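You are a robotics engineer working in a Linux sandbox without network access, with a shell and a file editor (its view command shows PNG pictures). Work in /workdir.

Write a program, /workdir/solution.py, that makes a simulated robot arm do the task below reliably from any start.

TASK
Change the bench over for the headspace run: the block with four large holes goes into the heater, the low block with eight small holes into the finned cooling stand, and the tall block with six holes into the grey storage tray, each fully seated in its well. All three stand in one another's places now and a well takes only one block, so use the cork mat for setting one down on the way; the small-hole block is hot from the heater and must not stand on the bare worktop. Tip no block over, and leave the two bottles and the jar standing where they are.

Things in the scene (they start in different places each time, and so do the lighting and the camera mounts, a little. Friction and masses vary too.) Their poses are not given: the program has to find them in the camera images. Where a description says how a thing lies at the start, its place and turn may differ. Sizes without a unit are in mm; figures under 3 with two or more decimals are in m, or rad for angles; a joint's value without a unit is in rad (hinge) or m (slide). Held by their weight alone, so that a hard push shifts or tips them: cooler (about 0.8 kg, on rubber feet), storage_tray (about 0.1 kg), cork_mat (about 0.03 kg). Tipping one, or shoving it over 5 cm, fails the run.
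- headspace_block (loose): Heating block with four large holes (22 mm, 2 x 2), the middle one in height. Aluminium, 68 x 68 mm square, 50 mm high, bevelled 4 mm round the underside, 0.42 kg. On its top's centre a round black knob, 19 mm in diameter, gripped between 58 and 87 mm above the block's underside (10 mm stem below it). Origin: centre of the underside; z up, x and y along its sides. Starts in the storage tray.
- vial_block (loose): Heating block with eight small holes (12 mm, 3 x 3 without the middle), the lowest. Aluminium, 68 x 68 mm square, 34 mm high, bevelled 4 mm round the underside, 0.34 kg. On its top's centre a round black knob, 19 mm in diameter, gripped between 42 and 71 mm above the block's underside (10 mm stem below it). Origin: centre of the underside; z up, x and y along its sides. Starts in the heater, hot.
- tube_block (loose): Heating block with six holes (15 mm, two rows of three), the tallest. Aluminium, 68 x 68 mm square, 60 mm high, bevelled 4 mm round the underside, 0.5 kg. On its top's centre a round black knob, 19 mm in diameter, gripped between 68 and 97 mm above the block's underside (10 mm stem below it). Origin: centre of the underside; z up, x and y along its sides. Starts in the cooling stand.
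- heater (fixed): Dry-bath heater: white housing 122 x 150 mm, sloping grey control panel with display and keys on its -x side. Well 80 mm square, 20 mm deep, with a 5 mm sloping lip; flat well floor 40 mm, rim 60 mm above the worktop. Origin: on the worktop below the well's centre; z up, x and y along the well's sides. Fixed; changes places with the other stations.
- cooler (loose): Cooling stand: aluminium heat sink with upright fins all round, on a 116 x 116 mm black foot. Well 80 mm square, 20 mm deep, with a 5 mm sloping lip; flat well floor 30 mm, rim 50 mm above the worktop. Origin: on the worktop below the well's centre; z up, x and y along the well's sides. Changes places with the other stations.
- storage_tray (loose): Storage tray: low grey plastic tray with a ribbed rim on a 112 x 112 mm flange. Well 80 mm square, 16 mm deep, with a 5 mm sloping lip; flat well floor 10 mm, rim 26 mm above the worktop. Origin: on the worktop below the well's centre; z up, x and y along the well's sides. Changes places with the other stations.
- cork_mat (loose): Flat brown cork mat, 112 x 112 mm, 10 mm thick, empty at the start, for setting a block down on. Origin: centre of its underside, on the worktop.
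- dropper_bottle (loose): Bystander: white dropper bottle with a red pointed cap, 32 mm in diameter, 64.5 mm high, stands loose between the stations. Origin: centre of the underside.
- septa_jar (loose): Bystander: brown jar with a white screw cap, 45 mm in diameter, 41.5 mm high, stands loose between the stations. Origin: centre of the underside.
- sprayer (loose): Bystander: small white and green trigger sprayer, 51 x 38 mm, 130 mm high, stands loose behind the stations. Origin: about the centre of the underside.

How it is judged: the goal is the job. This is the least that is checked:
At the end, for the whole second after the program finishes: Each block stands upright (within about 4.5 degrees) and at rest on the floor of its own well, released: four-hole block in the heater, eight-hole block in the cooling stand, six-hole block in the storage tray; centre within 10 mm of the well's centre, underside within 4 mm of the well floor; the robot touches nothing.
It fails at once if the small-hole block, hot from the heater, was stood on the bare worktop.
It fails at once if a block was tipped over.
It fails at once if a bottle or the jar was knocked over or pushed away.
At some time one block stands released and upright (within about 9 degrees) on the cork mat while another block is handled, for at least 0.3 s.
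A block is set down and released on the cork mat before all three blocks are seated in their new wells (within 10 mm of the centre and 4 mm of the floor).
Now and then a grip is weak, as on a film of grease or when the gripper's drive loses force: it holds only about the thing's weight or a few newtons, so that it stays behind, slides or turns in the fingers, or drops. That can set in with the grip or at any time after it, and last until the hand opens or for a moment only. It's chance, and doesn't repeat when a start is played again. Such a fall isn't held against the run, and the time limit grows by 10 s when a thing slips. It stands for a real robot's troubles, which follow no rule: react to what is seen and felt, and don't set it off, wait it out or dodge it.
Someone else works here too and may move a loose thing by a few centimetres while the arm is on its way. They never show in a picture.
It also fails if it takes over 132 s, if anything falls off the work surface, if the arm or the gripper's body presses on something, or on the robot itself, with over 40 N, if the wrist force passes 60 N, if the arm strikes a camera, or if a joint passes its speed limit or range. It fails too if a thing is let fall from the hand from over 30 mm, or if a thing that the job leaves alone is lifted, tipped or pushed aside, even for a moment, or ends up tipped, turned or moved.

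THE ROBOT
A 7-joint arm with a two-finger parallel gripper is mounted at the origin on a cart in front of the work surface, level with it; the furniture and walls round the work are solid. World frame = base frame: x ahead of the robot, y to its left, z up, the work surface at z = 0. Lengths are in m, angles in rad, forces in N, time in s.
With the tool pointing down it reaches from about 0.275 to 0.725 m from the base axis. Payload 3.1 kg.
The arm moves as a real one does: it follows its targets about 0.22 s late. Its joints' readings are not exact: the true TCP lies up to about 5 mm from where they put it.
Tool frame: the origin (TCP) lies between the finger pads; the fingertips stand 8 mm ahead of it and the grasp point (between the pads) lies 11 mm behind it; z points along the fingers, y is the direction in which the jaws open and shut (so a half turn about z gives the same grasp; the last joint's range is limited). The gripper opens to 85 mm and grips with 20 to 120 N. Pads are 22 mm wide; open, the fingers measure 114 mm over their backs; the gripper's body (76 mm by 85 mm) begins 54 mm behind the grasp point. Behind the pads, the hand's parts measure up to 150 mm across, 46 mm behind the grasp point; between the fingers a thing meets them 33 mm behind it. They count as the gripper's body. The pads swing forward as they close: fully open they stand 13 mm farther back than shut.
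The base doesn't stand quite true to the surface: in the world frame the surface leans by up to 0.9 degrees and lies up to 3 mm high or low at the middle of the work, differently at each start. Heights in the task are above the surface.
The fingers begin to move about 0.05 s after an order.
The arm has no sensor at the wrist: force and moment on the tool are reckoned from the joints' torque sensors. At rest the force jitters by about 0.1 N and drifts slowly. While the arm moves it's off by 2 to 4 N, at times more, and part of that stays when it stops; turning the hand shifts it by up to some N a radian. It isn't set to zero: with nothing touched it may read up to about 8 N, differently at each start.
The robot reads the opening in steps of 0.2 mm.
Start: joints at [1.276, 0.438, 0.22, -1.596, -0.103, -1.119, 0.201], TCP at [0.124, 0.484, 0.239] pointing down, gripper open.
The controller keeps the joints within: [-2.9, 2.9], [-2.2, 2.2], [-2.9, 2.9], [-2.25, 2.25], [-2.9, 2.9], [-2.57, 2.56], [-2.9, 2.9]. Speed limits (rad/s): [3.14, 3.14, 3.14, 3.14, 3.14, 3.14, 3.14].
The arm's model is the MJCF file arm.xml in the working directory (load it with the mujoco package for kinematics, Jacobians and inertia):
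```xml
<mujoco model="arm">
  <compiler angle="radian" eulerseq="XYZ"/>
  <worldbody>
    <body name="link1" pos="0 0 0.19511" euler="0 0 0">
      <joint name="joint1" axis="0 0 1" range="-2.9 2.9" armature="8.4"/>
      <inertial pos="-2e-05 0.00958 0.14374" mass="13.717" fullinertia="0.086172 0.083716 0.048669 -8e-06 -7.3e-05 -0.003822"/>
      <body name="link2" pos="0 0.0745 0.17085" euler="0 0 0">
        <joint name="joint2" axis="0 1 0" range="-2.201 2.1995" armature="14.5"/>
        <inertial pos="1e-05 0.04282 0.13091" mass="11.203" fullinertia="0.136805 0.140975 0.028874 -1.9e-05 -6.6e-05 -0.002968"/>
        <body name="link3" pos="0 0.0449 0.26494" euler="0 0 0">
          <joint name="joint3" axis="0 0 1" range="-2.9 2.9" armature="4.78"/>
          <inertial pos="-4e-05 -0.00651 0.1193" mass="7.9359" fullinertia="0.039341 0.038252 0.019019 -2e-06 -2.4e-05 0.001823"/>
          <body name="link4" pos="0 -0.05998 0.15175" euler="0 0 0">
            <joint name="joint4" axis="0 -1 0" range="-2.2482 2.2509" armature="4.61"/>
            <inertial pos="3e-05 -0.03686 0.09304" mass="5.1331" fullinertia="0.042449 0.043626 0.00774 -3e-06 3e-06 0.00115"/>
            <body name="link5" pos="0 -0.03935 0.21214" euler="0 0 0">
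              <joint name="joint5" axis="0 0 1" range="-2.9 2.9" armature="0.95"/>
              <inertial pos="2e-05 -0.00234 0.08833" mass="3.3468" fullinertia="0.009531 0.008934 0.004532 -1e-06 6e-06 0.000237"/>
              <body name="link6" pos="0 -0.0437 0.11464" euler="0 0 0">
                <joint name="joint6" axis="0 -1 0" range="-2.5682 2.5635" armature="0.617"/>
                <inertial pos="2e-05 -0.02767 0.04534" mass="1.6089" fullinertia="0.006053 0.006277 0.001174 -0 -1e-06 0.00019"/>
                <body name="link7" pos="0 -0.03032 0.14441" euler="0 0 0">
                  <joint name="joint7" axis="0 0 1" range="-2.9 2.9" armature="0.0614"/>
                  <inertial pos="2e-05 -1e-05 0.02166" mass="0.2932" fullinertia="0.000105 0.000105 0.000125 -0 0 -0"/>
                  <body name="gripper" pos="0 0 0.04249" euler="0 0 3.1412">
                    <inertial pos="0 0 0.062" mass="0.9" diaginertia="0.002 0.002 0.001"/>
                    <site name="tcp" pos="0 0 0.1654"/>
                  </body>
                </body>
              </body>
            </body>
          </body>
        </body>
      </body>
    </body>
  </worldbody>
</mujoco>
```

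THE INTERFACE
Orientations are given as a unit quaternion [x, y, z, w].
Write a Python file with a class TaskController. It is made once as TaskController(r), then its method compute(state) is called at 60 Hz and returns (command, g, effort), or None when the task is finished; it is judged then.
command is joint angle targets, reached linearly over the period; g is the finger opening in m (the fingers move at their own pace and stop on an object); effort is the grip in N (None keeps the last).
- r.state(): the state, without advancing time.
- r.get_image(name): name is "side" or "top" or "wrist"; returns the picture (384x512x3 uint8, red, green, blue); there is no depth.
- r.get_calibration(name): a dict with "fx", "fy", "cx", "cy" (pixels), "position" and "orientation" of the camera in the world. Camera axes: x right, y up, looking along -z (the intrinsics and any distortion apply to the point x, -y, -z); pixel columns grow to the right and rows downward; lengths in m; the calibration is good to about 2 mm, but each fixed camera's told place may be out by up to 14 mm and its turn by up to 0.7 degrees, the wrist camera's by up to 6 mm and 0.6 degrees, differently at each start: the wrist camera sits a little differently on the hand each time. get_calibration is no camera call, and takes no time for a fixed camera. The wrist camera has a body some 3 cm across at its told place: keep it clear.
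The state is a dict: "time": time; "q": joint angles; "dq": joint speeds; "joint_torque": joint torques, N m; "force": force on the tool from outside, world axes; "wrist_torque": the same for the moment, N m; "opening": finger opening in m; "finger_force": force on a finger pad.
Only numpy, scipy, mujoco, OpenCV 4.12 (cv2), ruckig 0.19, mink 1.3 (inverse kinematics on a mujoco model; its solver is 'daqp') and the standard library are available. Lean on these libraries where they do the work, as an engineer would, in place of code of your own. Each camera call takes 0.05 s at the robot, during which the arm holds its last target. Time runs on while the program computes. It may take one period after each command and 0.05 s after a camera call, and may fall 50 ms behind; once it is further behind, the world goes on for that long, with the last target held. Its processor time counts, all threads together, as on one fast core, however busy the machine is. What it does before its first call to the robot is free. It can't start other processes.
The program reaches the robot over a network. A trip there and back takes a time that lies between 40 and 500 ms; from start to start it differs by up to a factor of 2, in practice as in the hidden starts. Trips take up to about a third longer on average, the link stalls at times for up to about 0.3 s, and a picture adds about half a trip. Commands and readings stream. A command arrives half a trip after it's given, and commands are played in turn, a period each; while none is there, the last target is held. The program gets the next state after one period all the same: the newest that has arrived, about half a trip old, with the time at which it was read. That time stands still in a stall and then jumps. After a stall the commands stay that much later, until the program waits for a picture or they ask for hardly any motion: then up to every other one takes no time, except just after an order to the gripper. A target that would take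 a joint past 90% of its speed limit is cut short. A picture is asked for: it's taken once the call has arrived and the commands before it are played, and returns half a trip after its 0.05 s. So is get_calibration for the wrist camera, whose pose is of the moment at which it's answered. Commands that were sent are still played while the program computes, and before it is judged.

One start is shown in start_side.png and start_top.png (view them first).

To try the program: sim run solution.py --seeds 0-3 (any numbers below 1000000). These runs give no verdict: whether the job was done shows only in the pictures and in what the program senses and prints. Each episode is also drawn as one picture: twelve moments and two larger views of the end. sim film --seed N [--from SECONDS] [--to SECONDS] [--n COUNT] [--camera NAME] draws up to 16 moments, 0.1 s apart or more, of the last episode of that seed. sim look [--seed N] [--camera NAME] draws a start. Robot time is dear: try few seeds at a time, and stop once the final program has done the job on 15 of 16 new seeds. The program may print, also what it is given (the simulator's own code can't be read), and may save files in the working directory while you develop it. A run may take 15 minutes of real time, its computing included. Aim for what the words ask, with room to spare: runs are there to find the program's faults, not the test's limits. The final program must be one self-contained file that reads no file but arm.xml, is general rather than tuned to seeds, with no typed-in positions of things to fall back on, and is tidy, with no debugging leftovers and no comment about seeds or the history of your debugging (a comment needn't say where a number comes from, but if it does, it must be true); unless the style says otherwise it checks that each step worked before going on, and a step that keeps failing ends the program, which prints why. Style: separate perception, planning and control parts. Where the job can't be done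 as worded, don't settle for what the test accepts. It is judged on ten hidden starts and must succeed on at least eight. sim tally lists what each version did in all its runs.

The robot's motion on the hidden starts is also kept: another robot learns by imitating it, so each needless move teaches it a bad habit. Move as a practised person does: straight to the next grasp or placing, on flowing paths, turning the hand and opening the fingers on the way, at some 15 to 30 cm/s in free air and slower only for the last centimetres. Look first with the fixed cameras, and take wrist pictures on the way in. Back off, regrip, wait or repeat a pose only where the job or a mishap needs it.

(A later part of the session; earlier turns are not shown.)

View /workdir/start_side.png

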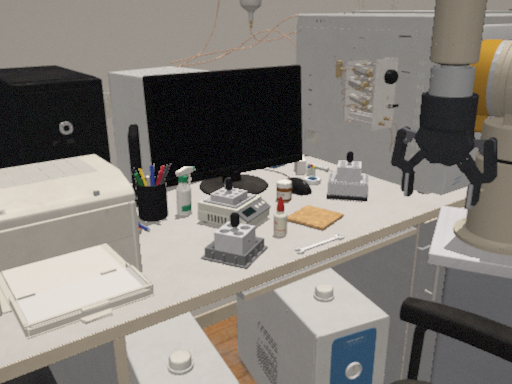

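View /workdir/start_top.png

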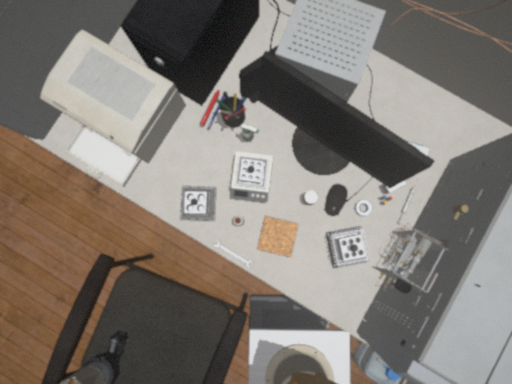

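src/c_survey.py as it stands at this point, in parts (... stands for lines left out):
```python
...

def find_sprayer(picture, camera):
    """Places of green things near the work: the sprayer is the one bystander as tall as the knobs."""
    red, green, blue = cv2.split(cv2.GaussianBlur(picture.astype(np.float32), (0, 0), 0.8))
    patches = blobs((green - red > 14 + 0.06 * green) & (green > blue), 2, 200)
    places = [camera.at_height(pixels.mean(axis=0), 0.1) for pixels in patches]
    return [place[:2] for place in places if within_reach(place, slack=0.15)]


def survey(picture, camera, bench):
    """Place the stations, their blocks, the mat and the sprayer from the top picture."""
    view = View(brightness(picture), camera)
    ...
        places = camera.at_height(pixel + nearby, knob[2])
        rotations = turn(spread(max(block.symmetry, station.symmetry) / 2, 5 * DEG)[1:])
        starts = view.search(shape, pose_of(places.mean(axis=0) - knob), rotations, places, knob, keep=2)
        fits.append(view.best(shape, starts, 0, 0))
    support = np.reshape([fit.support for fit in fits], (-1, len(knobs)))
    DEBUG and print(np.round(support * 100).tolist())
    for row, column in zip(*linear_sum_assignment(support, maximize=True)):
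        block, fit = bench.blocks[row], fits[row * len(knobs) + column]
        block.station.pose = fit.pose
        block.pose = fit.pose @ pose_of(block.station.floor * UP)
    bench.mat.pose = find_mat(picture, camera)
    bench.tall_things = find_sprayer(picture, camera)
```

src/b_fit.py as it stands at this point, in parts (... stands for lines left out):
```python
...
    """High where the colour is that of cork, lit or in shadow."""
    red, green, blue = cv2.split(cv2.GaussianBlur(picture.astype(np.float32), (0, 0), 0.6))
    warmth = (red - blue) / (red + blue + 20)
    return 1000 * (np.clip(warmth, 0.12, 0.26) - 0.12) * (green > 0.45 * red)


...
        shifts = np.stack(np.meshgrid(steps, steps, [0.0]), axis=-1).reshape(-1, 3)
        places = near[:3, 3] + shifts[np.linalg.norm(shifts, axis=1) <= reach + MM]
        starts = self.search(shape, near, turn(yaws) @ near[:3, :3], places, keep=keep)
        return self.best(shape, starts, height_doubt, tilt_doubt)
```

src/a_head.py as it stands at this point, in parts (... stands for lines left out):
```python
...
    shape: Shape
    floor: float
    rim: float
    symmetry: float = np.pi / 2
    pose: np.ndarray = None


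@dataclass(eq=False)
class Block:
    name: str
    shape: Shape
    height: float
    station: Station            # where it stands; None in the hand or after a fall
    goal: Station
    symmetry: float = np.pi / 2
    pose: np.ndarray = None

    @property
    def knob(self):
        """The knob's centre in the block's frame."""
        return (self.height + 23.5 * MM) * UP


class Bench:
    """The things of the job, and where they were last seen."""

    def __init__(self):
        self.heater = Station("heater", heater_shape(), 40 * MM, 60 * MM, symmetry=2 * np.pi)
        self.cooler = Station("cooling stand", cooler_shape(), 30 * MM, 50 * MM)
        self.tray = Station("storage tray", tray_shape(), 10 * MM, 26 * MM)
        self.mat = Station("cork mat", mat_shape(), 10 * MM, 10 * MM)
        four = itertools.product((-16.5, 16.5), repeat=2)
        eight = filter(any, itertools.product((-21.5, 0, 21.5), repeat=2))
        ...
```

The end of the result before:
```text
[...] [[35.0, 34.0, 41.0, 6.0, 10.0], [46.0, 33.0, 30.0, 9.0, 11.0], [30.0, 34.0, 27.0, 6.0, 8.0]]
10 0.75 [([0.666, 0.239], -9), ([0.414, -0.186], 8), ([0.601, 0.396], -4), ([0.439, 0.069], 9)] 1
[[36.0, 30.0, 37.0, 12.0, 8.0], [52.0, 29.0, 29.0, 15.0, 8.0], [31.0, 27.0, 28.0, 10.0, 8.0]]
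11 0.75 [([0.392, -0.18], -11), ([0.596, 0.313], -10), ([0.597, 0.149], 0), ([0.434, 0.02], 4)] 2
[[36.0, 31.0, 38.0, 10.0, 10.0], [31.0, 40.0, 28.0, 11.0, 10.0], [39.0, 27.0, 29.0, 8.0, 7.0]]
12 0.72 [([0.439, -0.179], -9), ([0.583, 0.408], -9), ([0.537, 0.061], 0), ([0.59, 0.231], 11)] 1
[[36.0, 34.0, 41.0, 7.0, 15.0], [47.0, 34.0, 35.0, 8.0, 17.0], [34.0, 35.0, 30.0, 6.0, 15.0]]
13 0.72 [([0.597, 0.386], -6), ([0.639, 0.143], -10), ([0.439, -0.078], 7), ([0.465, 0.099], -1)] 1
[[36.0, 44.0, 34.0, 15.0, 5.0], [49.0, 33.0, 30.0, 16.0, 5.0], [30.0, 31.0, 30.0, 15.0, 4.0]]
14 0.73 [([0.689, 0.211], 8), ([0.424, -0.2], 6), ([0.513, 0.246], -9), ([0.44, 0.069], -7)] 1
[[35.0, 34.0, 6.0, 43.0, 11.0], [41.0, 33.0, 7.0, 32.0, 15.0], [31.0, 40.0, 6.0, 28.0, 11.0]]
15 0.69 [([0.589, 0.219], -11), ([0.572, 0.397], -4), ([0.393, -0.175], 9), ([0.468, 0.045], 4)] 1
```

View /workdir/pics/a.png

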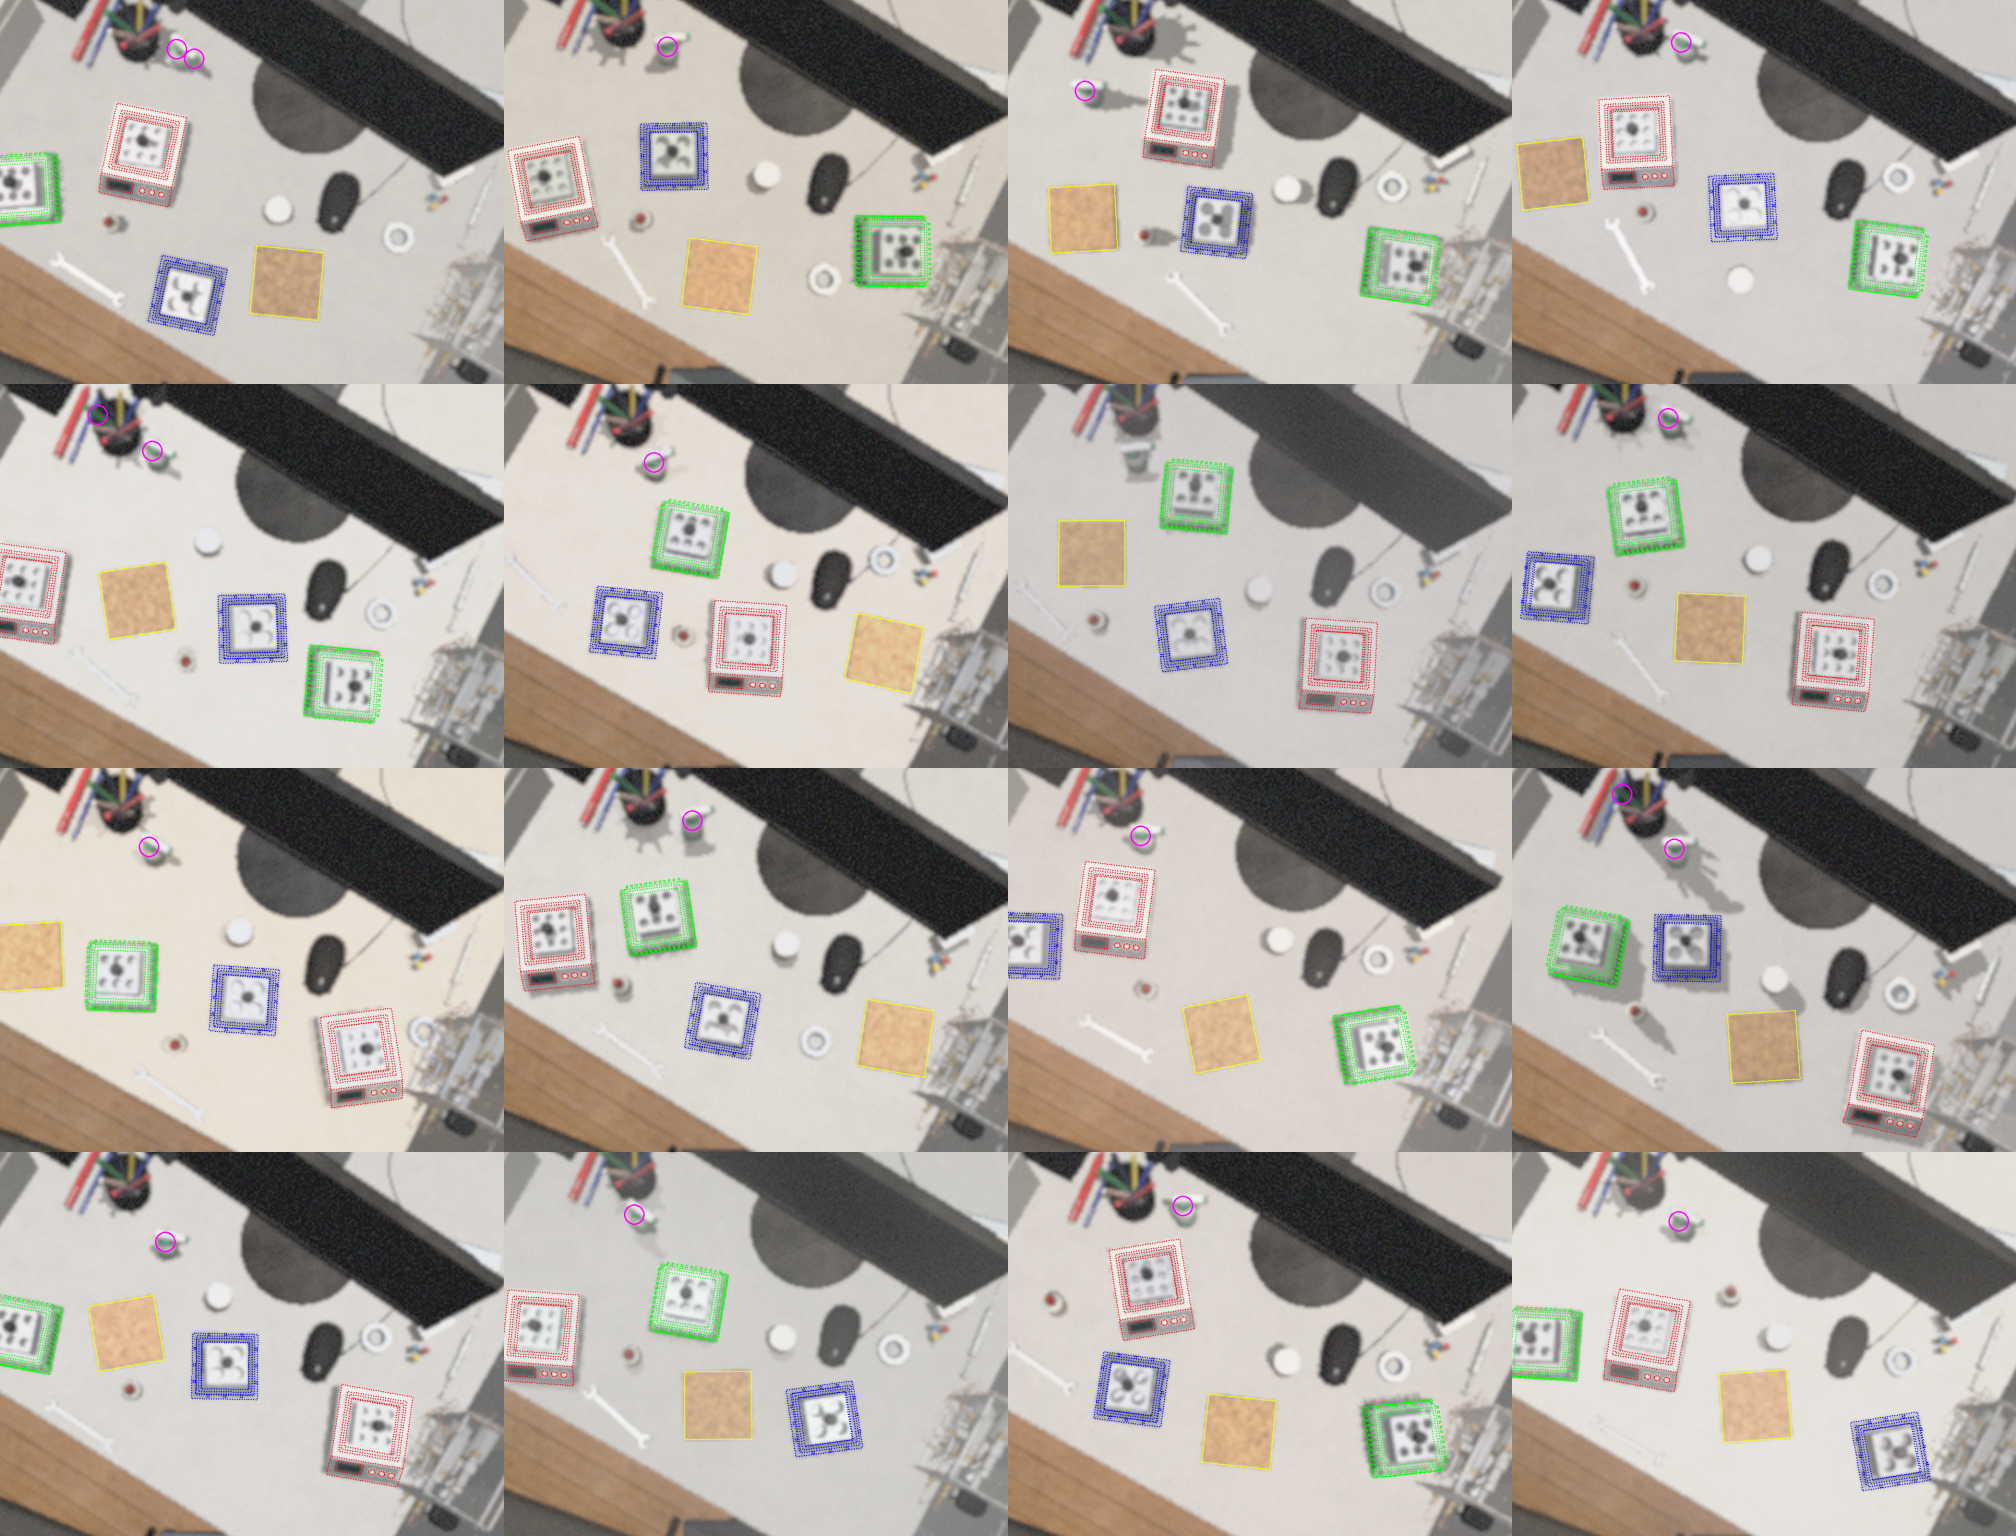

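```bash
cd /workdir; python - <<'E'
s=open('src/c_survey.py').read()
s=s.replace("""    red, green, blue = cv2.split(cv2.GaussianBlur(picture.astype(np.float32), (0, 0), 0.8))
    patches = blobs((green - red > 14 + 0.06 * green) & (green > blue), 2, 200)
""","""    red, green, blue = cv2.split(cv2.GaussianBlur(picture.astype(np.float32), (0, 0), 0.8) + 1)
    red, blue = (channel * np.median(green / channel) for channel in (red, blue))
    patches = blobs((green - red > 12) & (green > blue), 3, 200)
""")
s=s.replace('''def survey(''','''def rim_darkness(picture, camera, station, pose):
    """How much darker than the block in it the rim of a station at this pose is, from 0 to 1."""
    grey, shades = cv2.cvtColor(picture, cv2.COLOR_RGB2GRAY), []
    for half, z in ((47, station.rim / MM), (29, 70)):
        ring = Shape()
        ring.square(half, z)
        pixels = camera.project(moved(pose, ring.points))
        shades.append(np.percentile(sample(grey, pixels[:, :1], pixels[:, 1:]), 65) + 1)
    return np.clip(1 - shades[0] / shades[1], 0, 1)


def survey(''')
s=s.replace("""        fits.append(view.best(shape, starts, 0, 0))
""","""        fit = view.best(shape, starts, 0, 0)
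        if station is bench.tray:
            fit.support *= 0.8 + rim_darkness(picture, camera, station, fit.pose)
        fits.append(fit)
""").replace("    DEBUG and print(np.round(support * 100).tolist())\n","")
s=s.replace("""        block.station.pose = fit.pose
""","""        if fit.support < 0.2:
            raise Mishap(f"the {block.station.name} isn't in the top picture")
        block.station.pose = fit.pose
""")
open('src/c_survey.py','w').write(s)
s=open('src/b_fit.py').read()
s=s.replace("return 1000 * (np.clip(warmth, 0.12, 0.26) - 0.12)","return 1000 * (np.clip(warmth, 0.12, 0.30) - 0.12)")
s=s.replace("return self.best(shape, starts, height_doubt, tilt_doubt)","return self.best(shape, [near] + starts, height_doubt, tilt_doubt)")
open('src/b_fit.py','w').write(s)
s=open('src/a_head.py').read()
s=s.replace("""    symmetry: float = np.pi / 2
    pose: np.ndarray = None


@dataclass""",'''    symmetry: float = np.pi / 2
    play: float = 8.5 * MM      # how far off centre a block may stand in it
    pose: np.ndarray = None
    seen_close: bool = False

    @property
    def seat(self):
        """The pose of a block that stands square in the middle."""
        return self.pose @ pose_of(self.floor * UP)

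    def seats(self, block_pose):
        offset = local(self.seat, block_pose[:3, 3])
        return np.abs(offset[:2]).max() < self.play and abs(offset[2]) < 7 * MM and tilt_of(block_pose) < 5 * DEG


@dataclass''')
s=s.replace("mat_shape(), 10 * MM, 10 * MM)","mat_shape(), 10 * MM, 10 * MM, play=25 * MM)\n        self.stations = [self.heater, self.cooler, self.tray, self.mat]")
open('src/a_head.py','w').write(s)
E
cat > src/d_wrist.py <<'E'
class WristPicture:
    """A picture from the wrist camera, with the hand's pose and opening when it was taken."""

    BLOCK_SUPPORT = 0.3         # least support for believing a fit
    STATION_SUPPORT = 0.25

    def __init__(self, picture, camera, hand, opening):
        self.picture, self.camera, self.hand = picture, camera, hand
        self.screens = [(finger_shape(opening)[1], hand)]
        self.view = self._view(brightness)

    def _view(self, channel):
        view = View(channel(self.picture), self.camera)
        for screen in self.screens:
            view.cover(*screen)
        return view

    def hide(self, block, pose):
        self.screens.append((block.shape, pose))
        self.view.cover(block.shape, pose)

    def _locate(self, view, shape, near, height_doubt, enough):
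        """Search close by, and more widely if that gives no good fit."""
        near = pose_of(near[:3, 3], turn(yaw_of(near)))
        fit = view.find(shape, near, 30 * MM, spread(6 * DEG, 3 * DEG), height_doubt)
        if fit.support < enough + 0.15:
            wide = view.find(shape, near, 75 * MM, spread(28 * DEG, 4 * DEG), height_doubt, keep=8)
            fit = max(fit, wide, key=lambda fit: fit.support)
        fit = view.refine(shape, pose_of(fit.pose[:3, 3], turn(yaw_of(fit.pose))), height_doubt, 0.5 * DEG)
        return fit.pose if fit.support >= enough else None

    def standing_block(self, block):
        return self._locate(self.view, block.shape, block.pose, 6 * MM, self.BLOCK_SUPPORT)

    def station(self, station):
        view = self._view(corkiness) if station.rim == station.floor else self.view
        doubt = 1 * MM if station.seen_close else 4 * MM
        return self._locate(view, station.shape, station.pose, doubt, self.STATION_SUPPORT)

    def station_round(self, block):
        """The pose of the well in which a block has just been found."""
        station = block.station
        yaw = yaw_of(block.pose) + wrap(yaw_of(station.pose) - yaw_of(block.pose) + np.pi / 4) // (np.pi / 2) * np.pi / 2
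        near = pose_of(block.pose[:3, 3] - station.floor * UP, turn(yaw))
        fit = self.view.find(station.shape, near, 5 * MM, spread(9 * DEG, 3 * DEG), 1 * MM, keep=2)
        centred = np.linalg.norm(fit.pose[:3, 3] - near[:3, 3]) < 9 * MM
        return fit.pose if centred and fit.support >= self.STATION_SUPPORT else near

    def block_at_hand(self, block, expected):
        """The pose of a block at the fingers; it may have slid, turned or swung between them."""
        fit = self.view.refine(block.shape, expected, 1 * MM, 0.5 * DEG)
        change = np.linalg.inv(expected) @ fit.pose
        shift = np.linalg.norm(moved(change, block.knob) - block.knob)
        if fit.support >= self.BLOCK_SUPPORT and shift < 2.5 * MM:
            return expected @ pose_of(rotation=turn(yaw_of(change)))
        swings = Rotation.from_rotvec(np.outer(spread(12 * DEG, 6 * DEG), self.hand[:3, 1])).as_matrix()
        rotations = swings[:, None] @ expected[:3, :3] @ turn(spread(block.symmetry / 2, 5 * DEG))
        places = moved(expected, block.knob + np.outer(np.arange(-28, 9, 2) * MM, UP))
        starts = self.view.search(block.shape, expected, rotations.reshape(-1, 3, 3), places, block.knob)
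        other = self.view.best(block.shape, starts, 2 * MM, 2 * DEG)
        fit = other if other.support > fit.support + 0.03 else fit
        return fit.pose if fit.support >= 0.75 * self.BLOCK_SUPPORT else None

    def fallen_block(self, block, near):
        """Search round `near` for a block at any height, turn and tilt, starting from black spots."""
        grey = cv2.GaussianBlur(brightness(self.picture), (0, 0), 2)
        spots = cv2.morphologyEx(grey, cv2.MORPH_BLACKHAT, np.ones((41, 41))) * self.view.clear
        spots = cv2.GaussianBlur(spots, (0, 0), 5)
        pixels = np.argwhere((spots == cv2.dilate(spots, np.ones((21, 21)))) & (spots > 15))[:, ::-1]
        pixels = pixels[np.linalg.norm(self.camera.at_height(pixels, 0.09)[:, :2] - near[:2], axis=1) < 0.16]
        tilts = [np.zeros(3)] + [angle * np.array([np.cos(a), np.sin(a), 0])
                                 for angle, count in ((12 * DEG, 6), (24 * DEG, 12), (38 * DEG, 14))
                                 for a in np.arange(count) * 2 * np.pi / count]
        rotations = Rotation.from_rotvec(tilts).as_matrix()[:, None] @ turn(np.arange(0, block.symmetry, 7.5 * DEG))
        nearby, starts = np.array(list(itertools.product(spread(3, 3), repeat=2))), []
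        for pixel in pixels[np.argsort(grey[pixels[:, 1], pixels[:, 0]] - spots[pixels[:, 1], pixels[:, 0]])[:3]]:
            places = np.vstack([self.camera.at_height(pixel + nearby, block.knob[2] + z)
                                for z in np.arange(-5, 70, 10) * MM])
            facing = Rotation.align_vectors([self.camera.position - places[0]], [UP])[0].as_matrix()
            starts += self.view.search(block.shape, pose_of(places[0] - facing @ block.knob, facing),
                                       rotations.reshape(-1, 3, 3), places, block.knob, keep=8)
        if not starts:
            return None
        fits = sorted((self.view.refine(block.shape, start, 10 * MM, 10 * DEG) for start in starts),
                      key=lambda fit: -fit.support)
        fit = self.view.best(block.shape, [fit.pose for fit in fits[:6]], 10 * MM, 10 * DEG)
        fit = self.view.refine(block.shape, fit.pose, 10 * MM, 10 * DEG)
        return fit.pose if fit.support >= self.BLOCK_SUPPORT + 0.05 else None


class WristCamera:
    """The wrist camera's mount on the hand, corrected by where it sees the finger pads."""

    def __init__(self, calibration, hand):
        self.calibration = calibration
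        self.told_mount = np.linalg.inv(hand) @ Camera(calibration).pose
        self.errors = []

    def _measure_mount(self, picture, opening):
        view, pads = View(brightness(picture), Camera(self.calibration, self.told_mount)), finger_shape(opening)[0]
        places = np.array(list(itertools.product(spread(7.5 * MM, 1.5 * MM), repeat=3)))
        fit = view.best(pads, view.search(pads, np.eye(4), np.eye(3)[None], places, keep=3), 10 * MM, 0, 0)
        if fit.support > 0.5:
            self.errors.append(fit.pose[:3, 3])

    def interpret(self, picture, hand, opening):
        if len(self.errors) < 3 and abs(opening - OPEN) < 1 * MM:
            self._measure_mount(picture, opening)
        error = np.median(self.errors, axis=0) if self.errors else np.zeros(3)
        return WristPicture(picture, Camera(self.calibration, hand @ pose_of(-error) @ self.told_mount), hand, opening)


E
sed -i 's/^UP = np.array.*/&\nOPEN = 50 * MM                  # finger opening for taking or leaving a knob/' src/a_head.py
cat > src/e_plan.py <<'E'
# ======================================================================================
# Planning
# ======================================================================================

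POINTING_DOWN = np.diag([1.0, -1.0, -1.0])
CARRY_HEIGHT = 85 * MM          # a carried block's underside: above the rims, the dropper bottle and the jar
STAND_OFF = 60 * MM             # the hand looks at a knob from this far back along its fingers
MARGIN = 20 * MM                # wanted room between the hand or its load and anything else

# Space taken by the cell's fixed furniture, as boxes along the bench, which stands askew to the base.
BENCH_FRAME = pose_of(rotation=turn(-30 * DEG))
KEEP_OUT = np.array([
    [(0.20, -0.60, 0.00), (0.90, -0.085, 0.52)],    # instrument on the right
    [(0.39, -0.09, 0.172), (0.555, 0.018, 0.38)],   # its valve bracket, which overhangs the worktop
    [(0.36, -0.09, 0.10), (0.42, -0.015, 0.35)],    # the bracket's pipes
    [(0.675, 0.04, 0.00), (0.80, 0.62, 0.34)],      # monitor
    [(0.56, 0.56, 0.00), (0.68, 0.68, 0.16)],       # pen cup
    [(0.32, 0.77, 0.00), (0.70, 1.20, 0.25)]])      # printer

# Balls (x, y, z, radius) in the tool frame that cover the fingers, the hand, the wrist and the camera.
HAND_BALLS = MM * np.array(
    [(0, side * y, z, radius) for side in (-1, 1)
     for y, z, radius in ((30, -4, 12), (37, -30, 15), (52, -65, 20), (48, -95, 20))]
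    + [(side * 23, 0, -78, 16) for side in (-1, 1)]
    + [(0, 0, z, radius) for z, radius in ((-105, 42), (-140, 42), (-180, 42), (-225, 44), (-280, 50), (-352, 80))]
    + [(71, -24, -135, 25)])


def load_balls(block, grip):
    """Balls in the tool frame that cover a block held with the pose `grip` in that frame."""
    centres = list(itertools.product((-24 * MM, 0, 24 * MM), (-24 * MM, 0, 24 * MM), [13 * MM]))
    centres += itertools.product((-24 * MM, 24 * MM), (-24 * MM, 24 * MM), [block.height - 11 * MM])
    return np.c_[moved(grip, centres), np.full(len(centres), 13 * MM)]


def shifted(poses, offset):
    result = np.array(poses)
    result[..., :3, 3] += offset
    return result


def attitude_of(hand):
    """The hand's turn about the vertical, and its lean as a rotation vector in the turned frame."""
    upright = hand[:3, :3] @ POINTING_DOWN
    yaw = yaw_of(upright)
    return np.r_[yaw, Rotation.from_matrix(turn(-yaw) @ upright).as_rotvec()]


def hand_on_knob(block, yaw, lean):
    """The hand's pose in a block's frame when it grips the knob, leaning towards its camera's side."""
    rotation = Rotation.from_euler("ZY", [yaw, lean]).as_matrix() @ POINTING_DOWN
    height = block.height + MM * (8 + 19 * np.cos(lean) + 11 * abs(np.sin(lean)))
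    return pose_of(height * UP + 11 * MM * rotation[:, 2], rotation)


def backed_off(hands, distance=STAND_OFF):
    return shifted(hands, -distance * hands[..., :3, 2])


def raised(hands, grip):
    """These hand poses with the block lifted to carrying height, drawn back a little if the hand leans."""
    underside = (hands @ grip)[..., 2, 3:]
    return shifted(hands, np.maximum(CARRY_HEIGHT - underside, 30 * MM) * UP - 40 * MM * hands[..., :3, 2] * (1, 1, 0))


def path_through(points, start, end, turning=(0.0, 1.0), count=40):
    """Hand poses along the smooth curve that these points guide, turning over the given share of it."""
    knots = np.r_[0, 0, np.linspace(0, 1, len(points) - 1), 1, 1]
    steps = np.linspace(0, 1, count)
    positions = BSpline(knots, np.array(points), 2)(steps)
    covered = np.r_[0, np.cumsum(np.linalg.norm(np.diff(positions, axis=0), axis=1) + 1e-6)]
    share = np.interp(covered, np.interp(turning, steps, covered), (0, 1))
    first, last = attitude_of(start), attitude_of(end)
    attitudes = first + np.outer(share * share * (3 - 2 * share), last - first)
    poses = np.tile(np.eye(4), (count, 1, 1))
    poses[:, :3, :3] = turn(attitudes[:, 0]) @ Rotation.from_rotvec(attitudes[:, 1:]).as_matrix() @ POINTING_DOWN
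    poses[:, :3, 3] = positions
    return poses


def path_in(start, end, direction, straight):
    """A short path that lines up with `end`, and runs in along -direction for at least the last `straight`."""
    here, there = start[:3, 3], end[:3, 3]
    above = max((here - there) @ direction - straight, 2 * MM)
    guides = [there + (straight + share * above) * direction for share in (0.6, 0.0)]
    return path_through([here, *guides, there], start, end, turning=(0, 0.5), count=15)


class Planner:
    """Chooses the order of the moves, the grips and the paths, from what is known of the bench."""

    def __init__(self, bench):
        self.bench = bench

    def moves(self, hand):
        """The (block, station) moves with the least travel; the hot block goes straight to the cooler."""
        def parking(first):
            moves, freed = [(first, self.bench.mat)], first.station
            for _ in self.bench.blocks:
                block = next(block for block in self.bench.blocks if block.goal is freed)
                moves.append((block, freed))
                freed = block.station
            return moves

        def travel(moves):
            stops = [place for block, station in moves for place in (block.station.pose, station.pose)]
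            stops[-2] = self.bench.mat.pose
            return np.linalg.norm(np.diff(np.array([hand] + stops)[:, :2, 3], axis=0), axis=1).sum()

        return min((parking(block) for block in self.bench.blocks if block is not self.bench.hot), key=travel)

    def _obstacles(self, leave_out=None):
        boxes = [(BENCH_FRAME, box) for box in KEEP_OUT]
        boxes += [(pose_of((*place, 0)), MM * np.array([(-30, -30, 0), (30, 30, 130)]))
                  for place in self.bench.tall_things]
        boxes += [(station.pose, np.array([(-0.058, -0.058, 0), (0.058, 0.058, station.rim)]))
                  for station in self.bench.stations]
        return boxes + [(block.pose, box) for block in self.bench.blocks if block is not leave_out
                        for box in block.shape.solids]

    @staticmethod
    def _room(hands, balls, obstacles):
        """The least distance from the balls to the obstacles, for each hand pose."""
        centres = balls[:, :3] @ hands[..., :3, :3].swapaxes(-1, -2) + hands[..., None, :3, 3]
        flat = np.ascontiguousarray(centres.reshape(-1, 3).T, dtype=np.float32)
        nearest = np.inf
        for pose, box in obstacles:
            middle, half = moved(pose, box.mean(axis=0)), (box[1] - box[0]) / 2
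            inside = np.float32(pose[:3, :3].T) @ (flat - np.float32(middle[:, None]))
            nearest = np.minimum(nearest, (np.maximum(np.abs(inside) - np.float32(half[:, None]), 0) ** 2).sum(axis=0))
        return (np.sqrt(nearest).reshape(centres.shape[:-1]) - balls[:, 3]).min(axis=-1)

    def _awkwardness(self, hands, balls, obstacles):
        """A cost for each hand pose that rises steeply near obstacles and near the arm's limits."""
        wrist = hands[..., :3, 3] - 0.3523 * hands[..., :3, 2]
        stretch = np.sqrt(np.sum((wrist - 0.366 * UP) ** 2, axis=-1) - 0.052 ** 2)
        twist = np.arctan2(hands[..., 1, 0], hands[..., 0, 0]) - np.arctan2(wrist[..., 1], wrist[..., 0])
        excesses = ((MARGIN - self._room(hands, balls, obstacles)) / (6 * MM), (stretch - 0.715) / (12 * MM),
                    (0.41 - stretch) / (12 * MM), (np.abs(twist) - 135 * DEG) / (5 * DEG))
        return sum(np.maximum(excess, 0) ** 2 for excess in excesses)

    def _seats(self, station):
        return np.array([station.seat @ pose_of(rotation=quarter) for quarter in turn(np.arange(4) * np.pi / 2)])

    def _placing_costs(self, block, station, grips, hands):
        """Hand poses and costs for seating each grip at each quarter turn, coming from `hands`."""
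        obstacles = self._obstacles(leave_out=block)
        ends = self._seats(station) @ np.linalg.inv(grips)[:, None]
        costs = self._awkwardness(np.array([ends, raised(ends, grips[:, None])]), HAND_BALLS, obstacles).max(axis=0)
        return ends, costs + np.abs(self._headings(ends) - self._headings(hands)[:, None])

    @staticmethod
    def _headings(hands):
        return np.arctan2(hands[..., 1, 0], hands[..., 0, 0])

    def grasp(self, block, station, hand):
        """The hand's pose in the block's frame that suits both taking it and seating it at `station`."""
        yaws, leans = np.array(list(itertools.product(np.arange(0, 360, 15), (-6, 0, 10, 20, 30)))).T * DEG
        yaws += self._headings(hand) - yaw_of(block.pose)
        grasps = np.array([hand_on_knob(block, yaw, lean) for yaw, lean in zip(yaws, leans)])
        hands, grips = block.pose @ grasps, np.linalg.inv(grasps)
        stages = np.array([hands, backed_off(hands), raised(hands, grips)])
        costs = (self._awkwardness(stages, HAND_BALLS, self._obstacles(leave_out=block)).max(axis=0)
                 + self._placing_costs(block, station, grips, hands)[1].min(axis=1)
                 + 0.7 * np.abs(self._headings(hands) - self._headings(hand))
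                 + 2.0 * np.arccos(np.clip(-hands[:, 2, 2], -1, 1)) + np.maximum(0.5 * leans, -3.0 * leans))
        return grasps[costs.argmin()]

    def placing(self, block, station, grip, hand):
        """The hand's pose with the held block seated at `station`."""
        ends, costs = self._placing_costs(block, station, grip[None], hand[None])
        return ends[0, costs.argmin()]

    def nearest_placing(self, station, grip, hand):
        """The same, at the quarter turn that the hand has already."""
        ends = self._seats(station) @ np.linalg.inv(grip)
        return ends[np.abs(self._headings(ends) - self._headings(hand)).argmin()]

    def route(self, start, way_out, end, block=None, grip=None):
        """The shortest clear path that leaves `start` by the two `way_out` points and ends at `end`."""
        obstacles = self._obstacles(leave_out=block)
        balls = HAND_BALLS if block is None else np.vstack([HAND_BALLS, load_balls(block, grip)])
        here, there = way_out[-1], end[:3, 3]
        aside = np.cross(UP, there - here)
        level = max(here[2], there[2])
        options = []
        for rise, bulge, shares in itertools.product((0.003, 0.025, 0.05, 0.075, 0.1), (0, 0.12, -0.12, 0.25, -0.25),
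                                                     ((0.3, 0.7), (0.08, 0.7), (0.3, 0.92), (0.08, 0.92))):
            guides = here + np.outer(shares, there - here) + bulge * aside
            guides[:, 2] = level + rise
            points = np.array([start[:3, 3], *way_out, *guides, there])
            options.append((np.linalg.norm(np.diff(points, axis=0), axis=1).sum() + 0.5 * rise, points))
        best_cost, best_path = np.inf, None
        unavoidable = self._awkwardness(np.array([pose_of(here, start[:3, :3]), end]), balls, obstacles).max()
        for length, points in sorted(options, key=lambda option: option[0]):
            if length >= best_cost:
                break
            path = path_through(points, start, end, turning=(0.25, 1.0), count=41)
            awkwardness = self._awkwardness(path[14:], balls, obstacles).max()
            cost = length + 0.05 * max(awkwardness - unavoidable, 0)
            if cost < best_cost:
                best_cost, best_path = cost, path
        return best_path

    def reach(self, hand, end):
        """A path for the empty hand, drawing back first from whatever stands between the fingers."""
        distance = np.clip(0.15 - hand[2, 3], 10 * MM, STAND_OFF + 5 * MM)
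        way_out = [backed_off(hand, share * distance)[:3, 3] for share in (0.4, 1.1)]
        return self.route(hand, way_out, end)

    def carry(self, hand, end, block, grip):
        """A path for the loaded hand, which first lifts the block straight out of its well."""
        top = raised(hand, grip)[:3, 3] + 8 * MM * UP
        way_out = [hand[:3, 3] + 0.7 * (top[2] - hand[2, 3]) * UP, top]
        return self.route(hand, way_out, end, block, grip)


E
cat > src/f_ctrl.py <<'E'
# ======================================================================================
# Control
# ======================================================================================

FREE_SPEED = 0.30
ACCELERATION = 0.7
JOINT_SPEED = 1.6
JOINT_ACCELERATION = 5.0
GRIP_FORCE = 40.0
EMPTY = 10 * MM                 # shut narrower than this, the fingers hold no knob
TOUCH_FORCE = 5.0
BUMP_FORCE = 18.0


class Kinematics:
    def __init__(self):
        model = mujoco.MjModel.from_xml_path("arm.xml")
        self.configuration = mink.Configuration(model)
        self.tool = mink.FrameTask("tcp", "site", position_cost=1.0, orientation_cost=0.3)
        self.elbow = mink.PostureTask(model, cost=[0, 0, 0.1, 0, 0, 0, 0])
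        self.limits = [mink.ConfigurationLimit(model)]

    def forward(self, joints):
        self.configuration.update(joints)
        data = self.configuration.data
        return pose_of(data.site_xpos[0], data.site_xmat[0].reshape(3, 3))

    def inverse(self, hand, joints):
        """The joint angles near `joints` that give this hand pose, with the elbow kept in its plane."""
        self.tool.set_target(mink.SE3.from_matrix(hand))
        self.elbow.set_target(joints)
        self.configuration.update(joints)
        for _ in range(15):
            step = mink.solve_ik(self.configuration, [self.tool, self.elbow], 1.0, "daqp", 1e-5, limits=self.limits)
            self.configuration.integrate_inplace(step, min(1.0, 0.25 / (np.abs(step).max() + 1e-9)))
            if np.abs(step).max() < 0.01:
                return self.configuration.q
        raise Mishap("the arm can't reach along the planned path")


def timed(path, joints, speed_limit):
    """Joint targets, one a period, that run from rest to rest along a path as fast as the limits allow.
    `speed_limit` maps the distances from the path's start and to its end to a speed."""
    swings = np.linalg.norm(np.diff(path[:, :3, :3], axis=0), axis=(1, 2)) / np.sqrt(2)
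    knots = np.r_[0, np.cumsum(np.hypot(np.linalg.norm(np.diff(path[:, :3, 3], axis=0), axis=1), 0.1 * swings) + 1e-6)]
    joint_curve, curve = CubicSpline(knots, joints), CubicSpline(knots, path[:, :3, 3])
    along, step = np.linspace(0, knots[-1], 200, retstep=True)
    speeds = np.min([np.minimum(speed_limit(along, knots[-1] - along), FREE_SPEED),
                     np.sqrt(ACCELERATION / (np.linalg.norm(curve(along, 2), axis=1) + 1e-6)),
                     JOINT_SPEED / (np.abs(joint_curve(along, 1)).max(axis=1) + 1e-6),
                     np.sqrt(JOINT_ACCELERATION / (np.abs(joint_curve(along, 2)).max(axis=1) + 1e-6))], axis=0)
    speeds[[0, -1]] = 0
    speeds = np.sqrt((speeds ** 2 + 2 * ACCELERATION * np.abs(along[:, None] - along)).min(axis=1))
    times = np.r_[0, np.cumsum(2 * step / (speeds[1:] + speeds[:-1]))]
    ticks = np.arange(-3 * PERIOD, times[-1] + 5 * PERIOD, PERIOD)
    return joint_curve(uniform_filter1d(np.interp(ticks, times, along), 9, mode="nearest"))


class Arm:
    """Streams targets to the arm and the gripper. Its actions are generators that yield once a period."""

    def __init__(self):
        self.kinematics = Kinematics()
        self.state = self.target = None
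        self.opening = OPEN
        self.forces = deque(maxlen=40)
        self.lost_at = None     # the hand's pose when the shut fingers were first found empty

    def sense(self, state):
        if self.state is None:
            self.target = np.array(state["q"])
        if self.state is None or state["time"] > self.state["time"]:
            self.forces.append(np.array(state["force"]))
        self.state = state
        if self.opening == 0 and state["opening"] < EMPTY and self.lost_at is None:
            self.lost_at = self.hand

    @property
    def hand(self):
        return self.kinematics.forward(self.state["q"])

    @property
    def aim(self):
        """The hand's pose at the current target."""
        return self.kinematics.forward(self.target)

    def _push(self):
        """The recent rise in the outside force; slow drifts don't count."""
        forces = np.array(self.forces)
        return forces[-2:].mean(axis=0) - np.median(forces[:25], axis=0)

    def _targets(self, path, speed_limit):
        joints = [self.target]
        for hand in path[1:]:
            joints.append(self.kinematics.inverse(hand, joints[-1]))
        return timed(path, np.array(joints), speed_limit)

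    def wait_until(self, condition, timeout):
        for _ in range(round(timeout / PERIOD)):
            if condition():
                break
            yield

    def settle(self, distance):
        yield from self.wait_until(lambda: np.linalg.norm(self.hand[:3, 3] - self.aim[:3, 3]) < distance, 1.0)

    def _brake(self, targets):
        """Come to rest along the first of these targets."""
        for position in np.cumsum(np.linspace(1, 0, 14)):
            self.target = np.array([np.interp(position, np.arange(len(targets)), joint) for joint in targets.T])
            yield

    def _give_way(self):
        """Take the target back to where the arm has been stopped."""
        for self.target in np.linspace(self.target, self.state["q"], 4)[1:]:
            yield

    def move(self, path, speed_limit=lambda gone, left: FREE_SPEED + 0 * gone):
        targets = self._targets(path, speed_limit)
        for index, self.target in enumerate(targets):
            yield
            if self.opening == 0 and self.lost_at is not None:
                yield from self._brake(targets[index:])
                raise Mishap("the block slipped out of the fingers")
            if index < 25:      # the force changes anyway while a load is taken up
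                self.forces = deque([self.forces[-1]], self.forces.maxlen)
            elif np.linalg.norm(self._push()) > BUMP_FORCE:
                yield from self._give_way()
                raise Mishap("the hand ran into something")

    def lower(self, path, creep):
        """Go down the path until the block rests on something; over the last `creep`, slowly."""
        targets = self._targets(path, lambda gone, left: 0.012 + 3.0 * np.maximum(left - creep, 0))
        for index, self.target in enumerate(np.vstack([targets, np.tile(targets[-1], (20, 1))])):
            yield
            if self.lost_at is not None:
                raise Mishap("the block slipped out of the fingers")
            if self._push()[2] > (TOUCH_FORCE if index > 25 else BUMP_FORCE):
                yield from self._give_way()
                return
        raise Mishap("the block met no floor")

    def grip(self):
        self.opening, self.lost_at = 0.0, None
        yield from self.wait_until(
            lambda: self.lost_at is not None
            or (self.state["opening"] < 21 * MM and self.state["finger_force"] > 0.7 * GRIP_FORCE), 1.0)
        if not EMPTY < self.state["opening"] < 22 * MM:
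            raise Mishap("the fingers didn't close on the knob")

    def release(self):
        self.opening = OPEN
        yield from self.wait_until(lambda: self.state["opening"] > 28 * MM, 1.5)


E
cat > src/g_task.py <<'E'
# ======================================================================================
# The task
# ======================================================================================

TRIES = 5


class TaskController:
    def __init__(self, r):
        self.robot = r
        self.bench = Bench()
        self.planner = Planner(self.bench)
        self.arm = Arm()
        self.wrist_camera = None
        self.grip = None        # the held block's pose in the tool frame
        self.steps = self.change_over()

    def compute(self, state):
        self.arm.sense(state)
        try:
            next(self.steps)
        except StopIteration:
            return None
        except (Failure, Mishap) as reason:
            print(f"Stopped: {reason}.")
            return None
        return self.arm.target, self.arm.opening, GRIP_FORCE

    def change_over(self):
        self.wrist_camera = WristCamera(self.robot.get_calibration("wrist"), self.arm.hand)
        self.look_from_above()
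        for block, station in self.planner.moves(self.arm.hand):
            yield from self.transfer(block, station)
        hand = self.arm.aim
        clear = backed_off(hand)
        yield from self.arm.move(path_through(np.linspace(hand[:3, 3], clear[:3, 3], 3), hand, clear, count=6))
        print("Done: all three blocks are seated in their new wells.")

    def look_from_above(self):
        camera = Camera(self.robot.get_calibration("top"))
        for _ in range(TRIES):
            try:
                return survey(self.robot.get_image("top"), camera, self.bench)
            except Mishap as mishap:
                reason = str(mishap)
        raise Failure(reason)

    def look(self):
        """Take a wrist picture while the hand drifts the last millimetres to its target."""
        yield from self.arm.settle(6 * MM)
        before = self.arm.state
        picture = self.robot.get_image("wrist")
        after = self.robot.state()
        joints, opening = (before[key] + 0.7 * (after[key] - before[key]) for key in ("q", "opening"))
        return self.wrist_camera.interpret(picture, self.arm.kinematics.forward(joints), opening)

    def transfer(self, block, station):
        """Bring a block to a station, going on from wherever a mishap leaves it."""
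        for _ in range(TRIES):
            try:
                if self.grip is None:
                    yield from self.take(block, station)
                if block.station is not station:
                    yield from self.seat(block, station)
                return
            except Mishap as mishap:
                reason = str(mishap)
                print(f"{self.arm.state['time']:.1f} s, {block.name}: {reason}.")
                if self.grip is not None and self.arm.lost_at is not None:
                    block.pose, self.grip = self.arm.lost_at @ self.grip, None
                    block.pose[2, 3] = min(block.pose[2, 3], 40 * MM)
                if self.grip is None:
                    yield from self.arm.release()
        raise Failure(f"the {block.name} didn't get to the {station.name} in {TRIES} tries; last, {reason}")

    def take(self, block, station):
        """Go to a block, find it and grip its knob, unless it turns out to stand at `station` already."""
        fallen = block.station is None
        grasp = self.planner.grasp(block, station, self.arm.aim)
        viewpoint = backed_off(block.pose @ grasp, 80 * MM if fallen else STAND_OFF)
        yield from self.arm.move(self.planner.reach(self.arm.aim, viewpoint))
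        picture = yield from self.look()
        expected = block.pose
        if fallen:
            self.note_fallen(block, picture)
        else:
            self.note_standing(block, picture)
        if block.station is station:
            return
        if fallen or np.linalg.norm(block.pose[:2, 3] - expected[:2, 3]) > 30 * MM:
            grasp = self.planner.grasp(block, station, self.arm.aim)
            yield from self.arm.move(self.planner.reach(self.arm.aim, backed_off(block.pose @ grasp)))
        hand = block.pose @ grasp
        yield from self.arm.move(path_in(self.arm.aim, hand, -hand[:3, 2], 25 * MM), lambda gone, left: 0.05 + 3 * left)
        yield from self.arm.settle(6 * MM)
        yield from self.arm.grip()
        self.grip = np.linalg.inv(self.arm.hand) @ block.pose
        self.grip[1, 3] -= moved(self.grip, block.knob)[1]      # the jaws centre the knob
        block.station = None

    def note_standing(self, block, picture):
        pose = picture.standing_block(block)
        if pose is None:
            block.station = None
            raise Mishap("it isn't where it was last seen")
        shift = (pose - block.pose)[:3, 3]
        if not any(station.seen_close for station in self.bench.stations) and np.linalg.norm(shift) < 28 * MM:
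            for thing in self.bench.stations + self.bench.blocks:    # the top camera's error is common to all
                thing.pose = shifted(thing.pose, shift)
        block.pose = pose
        if block.station is not self.bench.mat:
            picture.hide(block, pose)
            block.station.pose, block.station.seen_close = picture.station_round(block), True

    def note_fallen(self, block, picture):
        pose = picture.fallen_block(block, block.pose[:3, 3])
        if pose is None:
            raise Mishap("it can't be seen standing anywhere near")
        block.pose = pose
        block.station = next((station for station in self.bench.stations if station.seats(pose)), None)

    def seat(self, block, station):
        """Carry the held block to a station, lower it on to the floor, let go and check it."""
        hand = self.planner.placing(block, station, self.grip, self.arm.aim)
        path = self.planner.carry(self.arm.aim, raised(hand, self.grip), block, self.grip)
        yield from self.arm.move(path, lambda gone, left: 0.03 + 5 * gone)
        shift = yield from self.sight(block, station)
        hand = self.planner.nearest_placing(station, self.grip, self.arm.aim)
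        if shift > station.play + 10 * MM:
            hand = self.planner.placing(block, station, self.grip, self.arm.aim)
            start, end = self.arm.aim, raised(hand, self.grip)
            yield from self.arm.move(path_through(np.linspace(start[:3, 3], end[:3, 3], 3), start, end, count=15))
            yield from self.sight(block, station)
            hand = self.planner.nearest_placing(station, self.grip, self.arm.aim)

        beyond, doubt = 12 * MM, (7 if station is self.bench.mat else 3) * MM
        straight = beyond + station.rim - station.floor + 5 * MM
        yield from self.arm.lower(path_in(self.arm.aim, shifted(hand, -beyond * UP), UP, straight), beyond + doubt)
        block.pose = self.arm.hand @ self.grip
        if station is self.bench.mat and abs(block.pose[2, 3] - station.seat[2, 3]) < beyond:
            station.pose[2, 3] = block.pose[2, 3] - station.floor
        if not station.seats(block.pose):
            yield from self.see_grip(block)
            block.pose = self.arm.hand @ self.grip
            if not station.seats(block.pose):
                raise Mishap(f"it caught on the way down to the {station.name}")

        self.grip = None
        yield from self.arm.release()
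        picture = yield from self.look()
        pose = picture.block_at_hand(block, block.pose)
        if pose is None or not station.seats(pose):
            raise Mishap(f"it doesn't look seated at the {station.name}")
        block.pose, block.station = pose, station

    def see_grip(self, block):
        picture = yield from self.look()
        if self.robot.state()["opening"] < EMPTY:
            yield
            raise Mishap("the block slipped out of the fingers")
        pose = picture.block_at_hand(block, picture.hand @ self.grip)
        if pose is not None:
            self.grip = np.linalg.inv(picture.hand) @ pose
        return picture

    def sight(self, block, station):
        """Find the held block and the station below it in one picture; returns how far the station was out."""
        picture = yield from self.see_grip(block)
        picture.hide(block, picture.hand @ self.grip)
        pose = picture.station(station)
        if pose is None:
            raise Mishap(f"the {station.name} can't be seen")
        shift = np.linalg.norm(pose[:2, 3] - station.pose[:2, 3])
        station.pose = pose
        return shift
E
cat > dev/spy.py <<'E'

# ---- development instrumentation
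import pickle,os,time
np.set_printoptions(precision=1,suppress=True,linewidth=170)
_REC=dict(log=[],calls=[]);_T=[None];_S=[]
def _ps(p): return 'None' if p is None else '%s y%.1f t%.1f'%(p[:3,3]*1e3,yaw_of(p)/DEG,tilt_of(p)/DEG)
def _now(): return _T[0].arm.state['time']
def _dump(): pickle.dump(_REC,open('/workdir/data/run%s.pkl'%_SEED,'wb'))
_r=View.refine
def _ref(s,*a,**k):
    f=_r(s,*a,**k);_S.append(f.support);return f
View.refine=_ref
def _wrap(n):
    f=getattr(WristPicture,n)
    def g(s,th,*a):
        del _S[:];t=time.process_time();pri=(a[0] if n=='block_at_hand' else th.station.pose if n=='station_round' else th.pose).copy();r=f(s,th,*a)
        _REC['calls'].append(dict(n=n,t=_now(),im=s.picture,cam=s.camera.pose,cal=_T[0].wrist_camera.calibration,hand=s.hand,o=s._o,name=th.name,pri=pri,r=r,scr=[(x.solids,p) for x,p in s.screens],ab=_REC.get('ab')))
        print('%.1f %s %s -> %s d%s s%.2f/%.2f n%d'%(_now(),n,th.name,_ps(r),None if r is None else (r-pri)[:3,3]*1e3,_S[0] if _S else 0,max(_S+[0]),len(_S)));return r
    setattr(WristPicture,n,g)
for _n in ('standing_block','station','station_round','block_at_hand','fallen_block'): _wrap(_n)
_i=WristCamera.interpret
def _int(s,p,h,o):
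    k=len(s.errors);r=_i(s,p,h,o);r._o=o;_REC['ab']=(_T[0].arm.state,_T[0].robot.state())
    if len(s.errors)>k: print('   mount',s.errors[-1]*1e3,'%.2f'%max(_S[-3:]))
    return r
WristCamera.interpret=_int
_l=Arm.lower
def _low(s,path,creep):
    yield from _l(s,path,creep);print('%.1f touch dz %.1f dxy %s'%(_now(),(s.hand[2,3]-path[-1][2,3])*1e3-12,(s.hand-path[-1])[:2,3]*1e3))
Arm.lower=_low
_ro=Planner.route
def _rou(s,start,w,end,block=None,grip=None):
    p=_ro(s,start,w,end,block,grip);b=HAND_BALLS if block is None else np.vstack([HAND_BALLS,load_balls(block,grip)])
    print('%.1f route att %s zmax %.0f room %.0f'%(_now(),attitude_of(end)[[0,2]]/DEG,p[:,2,3].max()*1e3,1e3*s._room(p[14:],b,s._obstacles(block)).min()));return p
Planner.route=_rou
_TC=TaskController
class TaskController(_TC):
    def compute(s,st):
        _T[0]=s;r=_TC.compute(s,st);_REC['log'].append(np.r_[st['time'],st['q'],s.arm.target,st['force'],st['opening'],st['finger_force'],s.arm.opening])
        if r is None or np.linalg.norm(st['force'])>35 or len(_REC['log'])%600==0: _dump()
        return r
E
cat > dev/go.sh <<'E'
cd /workdir; cat src/*.py > solution.py
for s in "$@"; do (cat solution.py; echo "_SEED=$s"; cat dev/spy.py) > dev/try.py; sim run dev/try.py --seeds $s | tee data/out$s.txt; done
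E
bash dev/go.sh 2
```

```text
seed 2: ran (37.54 s, 0.84 s of it while the program computed)
  peaks (forces smoothed over 0.04 s; joint_speed as a share of its limit): {'wrist_N': 34.84, 'joint_speed': 0.44}
  printed:
    0.0 route att [60.6 30. ] zmax 253 room 33
       mount [-4.   1.4  0.9] 0.79
    4.0 standing_block six-hole block -> [ 430.5 -211.6   28. ] y-10.2 t0.4 d[-7.8 -0.  -2. ] s0.16/0.48 n6
    4.0 station_round six-hole block -> [ 431.5 -212.8   -3.7] y-10.5 t0.5 d[ 1.  -1.2 -1.6] s0.42/0.42 n3
    5.4 route att [162.1  30. ] zmax 199 room 21
    8.6 block_at_hand six-hole block -> [511.8 326.1  85.7] y92.5 t0.2 d[ 2.2 -1.1 -1.1] s0.46/0.47 n5
    8.6 station cork mat -> [525.7 323.   -2.8] y1.2 t0.4 d[-3.1 -0.8 -0.8] s0.81/0.81 n6
    10.6 touch dz 5.3 dxy [ 0.9 -0.2]
    10.8 block_at_hand six-hole block -> [526.9 322.7  12.5] y91.4 t0.4 d[0. 0. 0.] s0.45/0.45 n1
    10.8 route att [145.4  30. ] zmax 150 room 31
       mount [-3.9  1.4  0.7] 0.65
    13.0 standing_block eight-hole block -> [699.8 142.2  40.5] y-9.8 t0.9 d[-4.9  0.7  2.5] s0.45/0.46 n6
    13.0 station_round eight-hole block -> [700.6 143.    0.2] y-9.9 t1.3 d[-4.2  1.5  2.2] s0.56/0.56 n3
    14.4 route att [55.2 29.7] zmax 151 room 25
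    17.3 block_at_hand eight-hole block -> [ 442.6 -194.2   81.1] y-100.9 t1.6 d[-1.3 -0.8 -4.2] s0.25/0.40 n5
    17.3 station cooling stand -> [ 431.  -212.8   -3.4] y-10.3 t0.6 d[-0.5 -0.   0.3] s0.44/0.44 n6
    19.2 touch dz 0.3 dxy [ 0.2 -0.5]
    19.6 block_at_hand eight-hole block -> [ 430.9 -213.3   26.9] y-100.2 t0.6 d[0. 0. 0.] s0.34/0.34 n1
    19.6 route att [54.8 -0. ] zmax 151 room 35
       mount [-4.   1.4  1.3] 0.76
    21.9 standing_block four-hole block -> [510.6  95.5  11.3] y-8.5 t0.2 d[-4.2  1.   3.3] s0.27/0.64 n6
    21.9 station_round four-hole block -> [511.   96.3   1.3] y-8.6 t0.4 d[-3.8  1.9  3.3] s0.58/0.58 n3
    23.3 route att [53.3 -1.1] zmax 163 room 25
    25.3 block_at_hand four-hole block -> [695.7 143.6  85.5] y-9.7 t1.4 d[0. 0. 0.] s0.50/0.50 n1
    25.3 station heater -> [699.5 143.6   1.1] y-10.0 t0.8 d[-1.1  0.6  1. ] s0.68/0.68 n6
    26.9 touch dz 1.7 dxy [0.  2.1]
    27.1 block_at_hand four-hole block -> [699.1 145.5  42.8] y-10.1 t0.9 d[0. 0. 0.] s0.48/0.48 n1
    27.1 route att [53.3 -0.4] zmax 157 room 17
    29.2 standing_block six-hole block -> [527.  324.2  13.4] y91.0 t0.1 d[0.1 1.5 0.9] s0.65/0.65 n6
    30.5 route att [43.3 -0.5] zmax 173 room 58
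    32.9 block_at_hand six-hole block -> [511.  99.  86.] y81.5 t0.4 d[0. 0. 0.] s0.58/0.58 n1
    32.9 station storage tray -> [510.   95.7   1. ] y-8.4 t0.4 d[-1.  -0.6 -0.3] s0.56/0.56 n6
    34.9 touch dz -0.3 dxy [0.8 0.2]
    35.2 block_at_hand six-hole block -> [510.9  95.9  10.8] y81.6 t0.5 d[0. 0. 0.] s0.54/0.54 n1
    Done: all three blocks are seated in their new wells.
seed 2 drawn, picture: /workdir/pics/film_22_2.png
1 run
```

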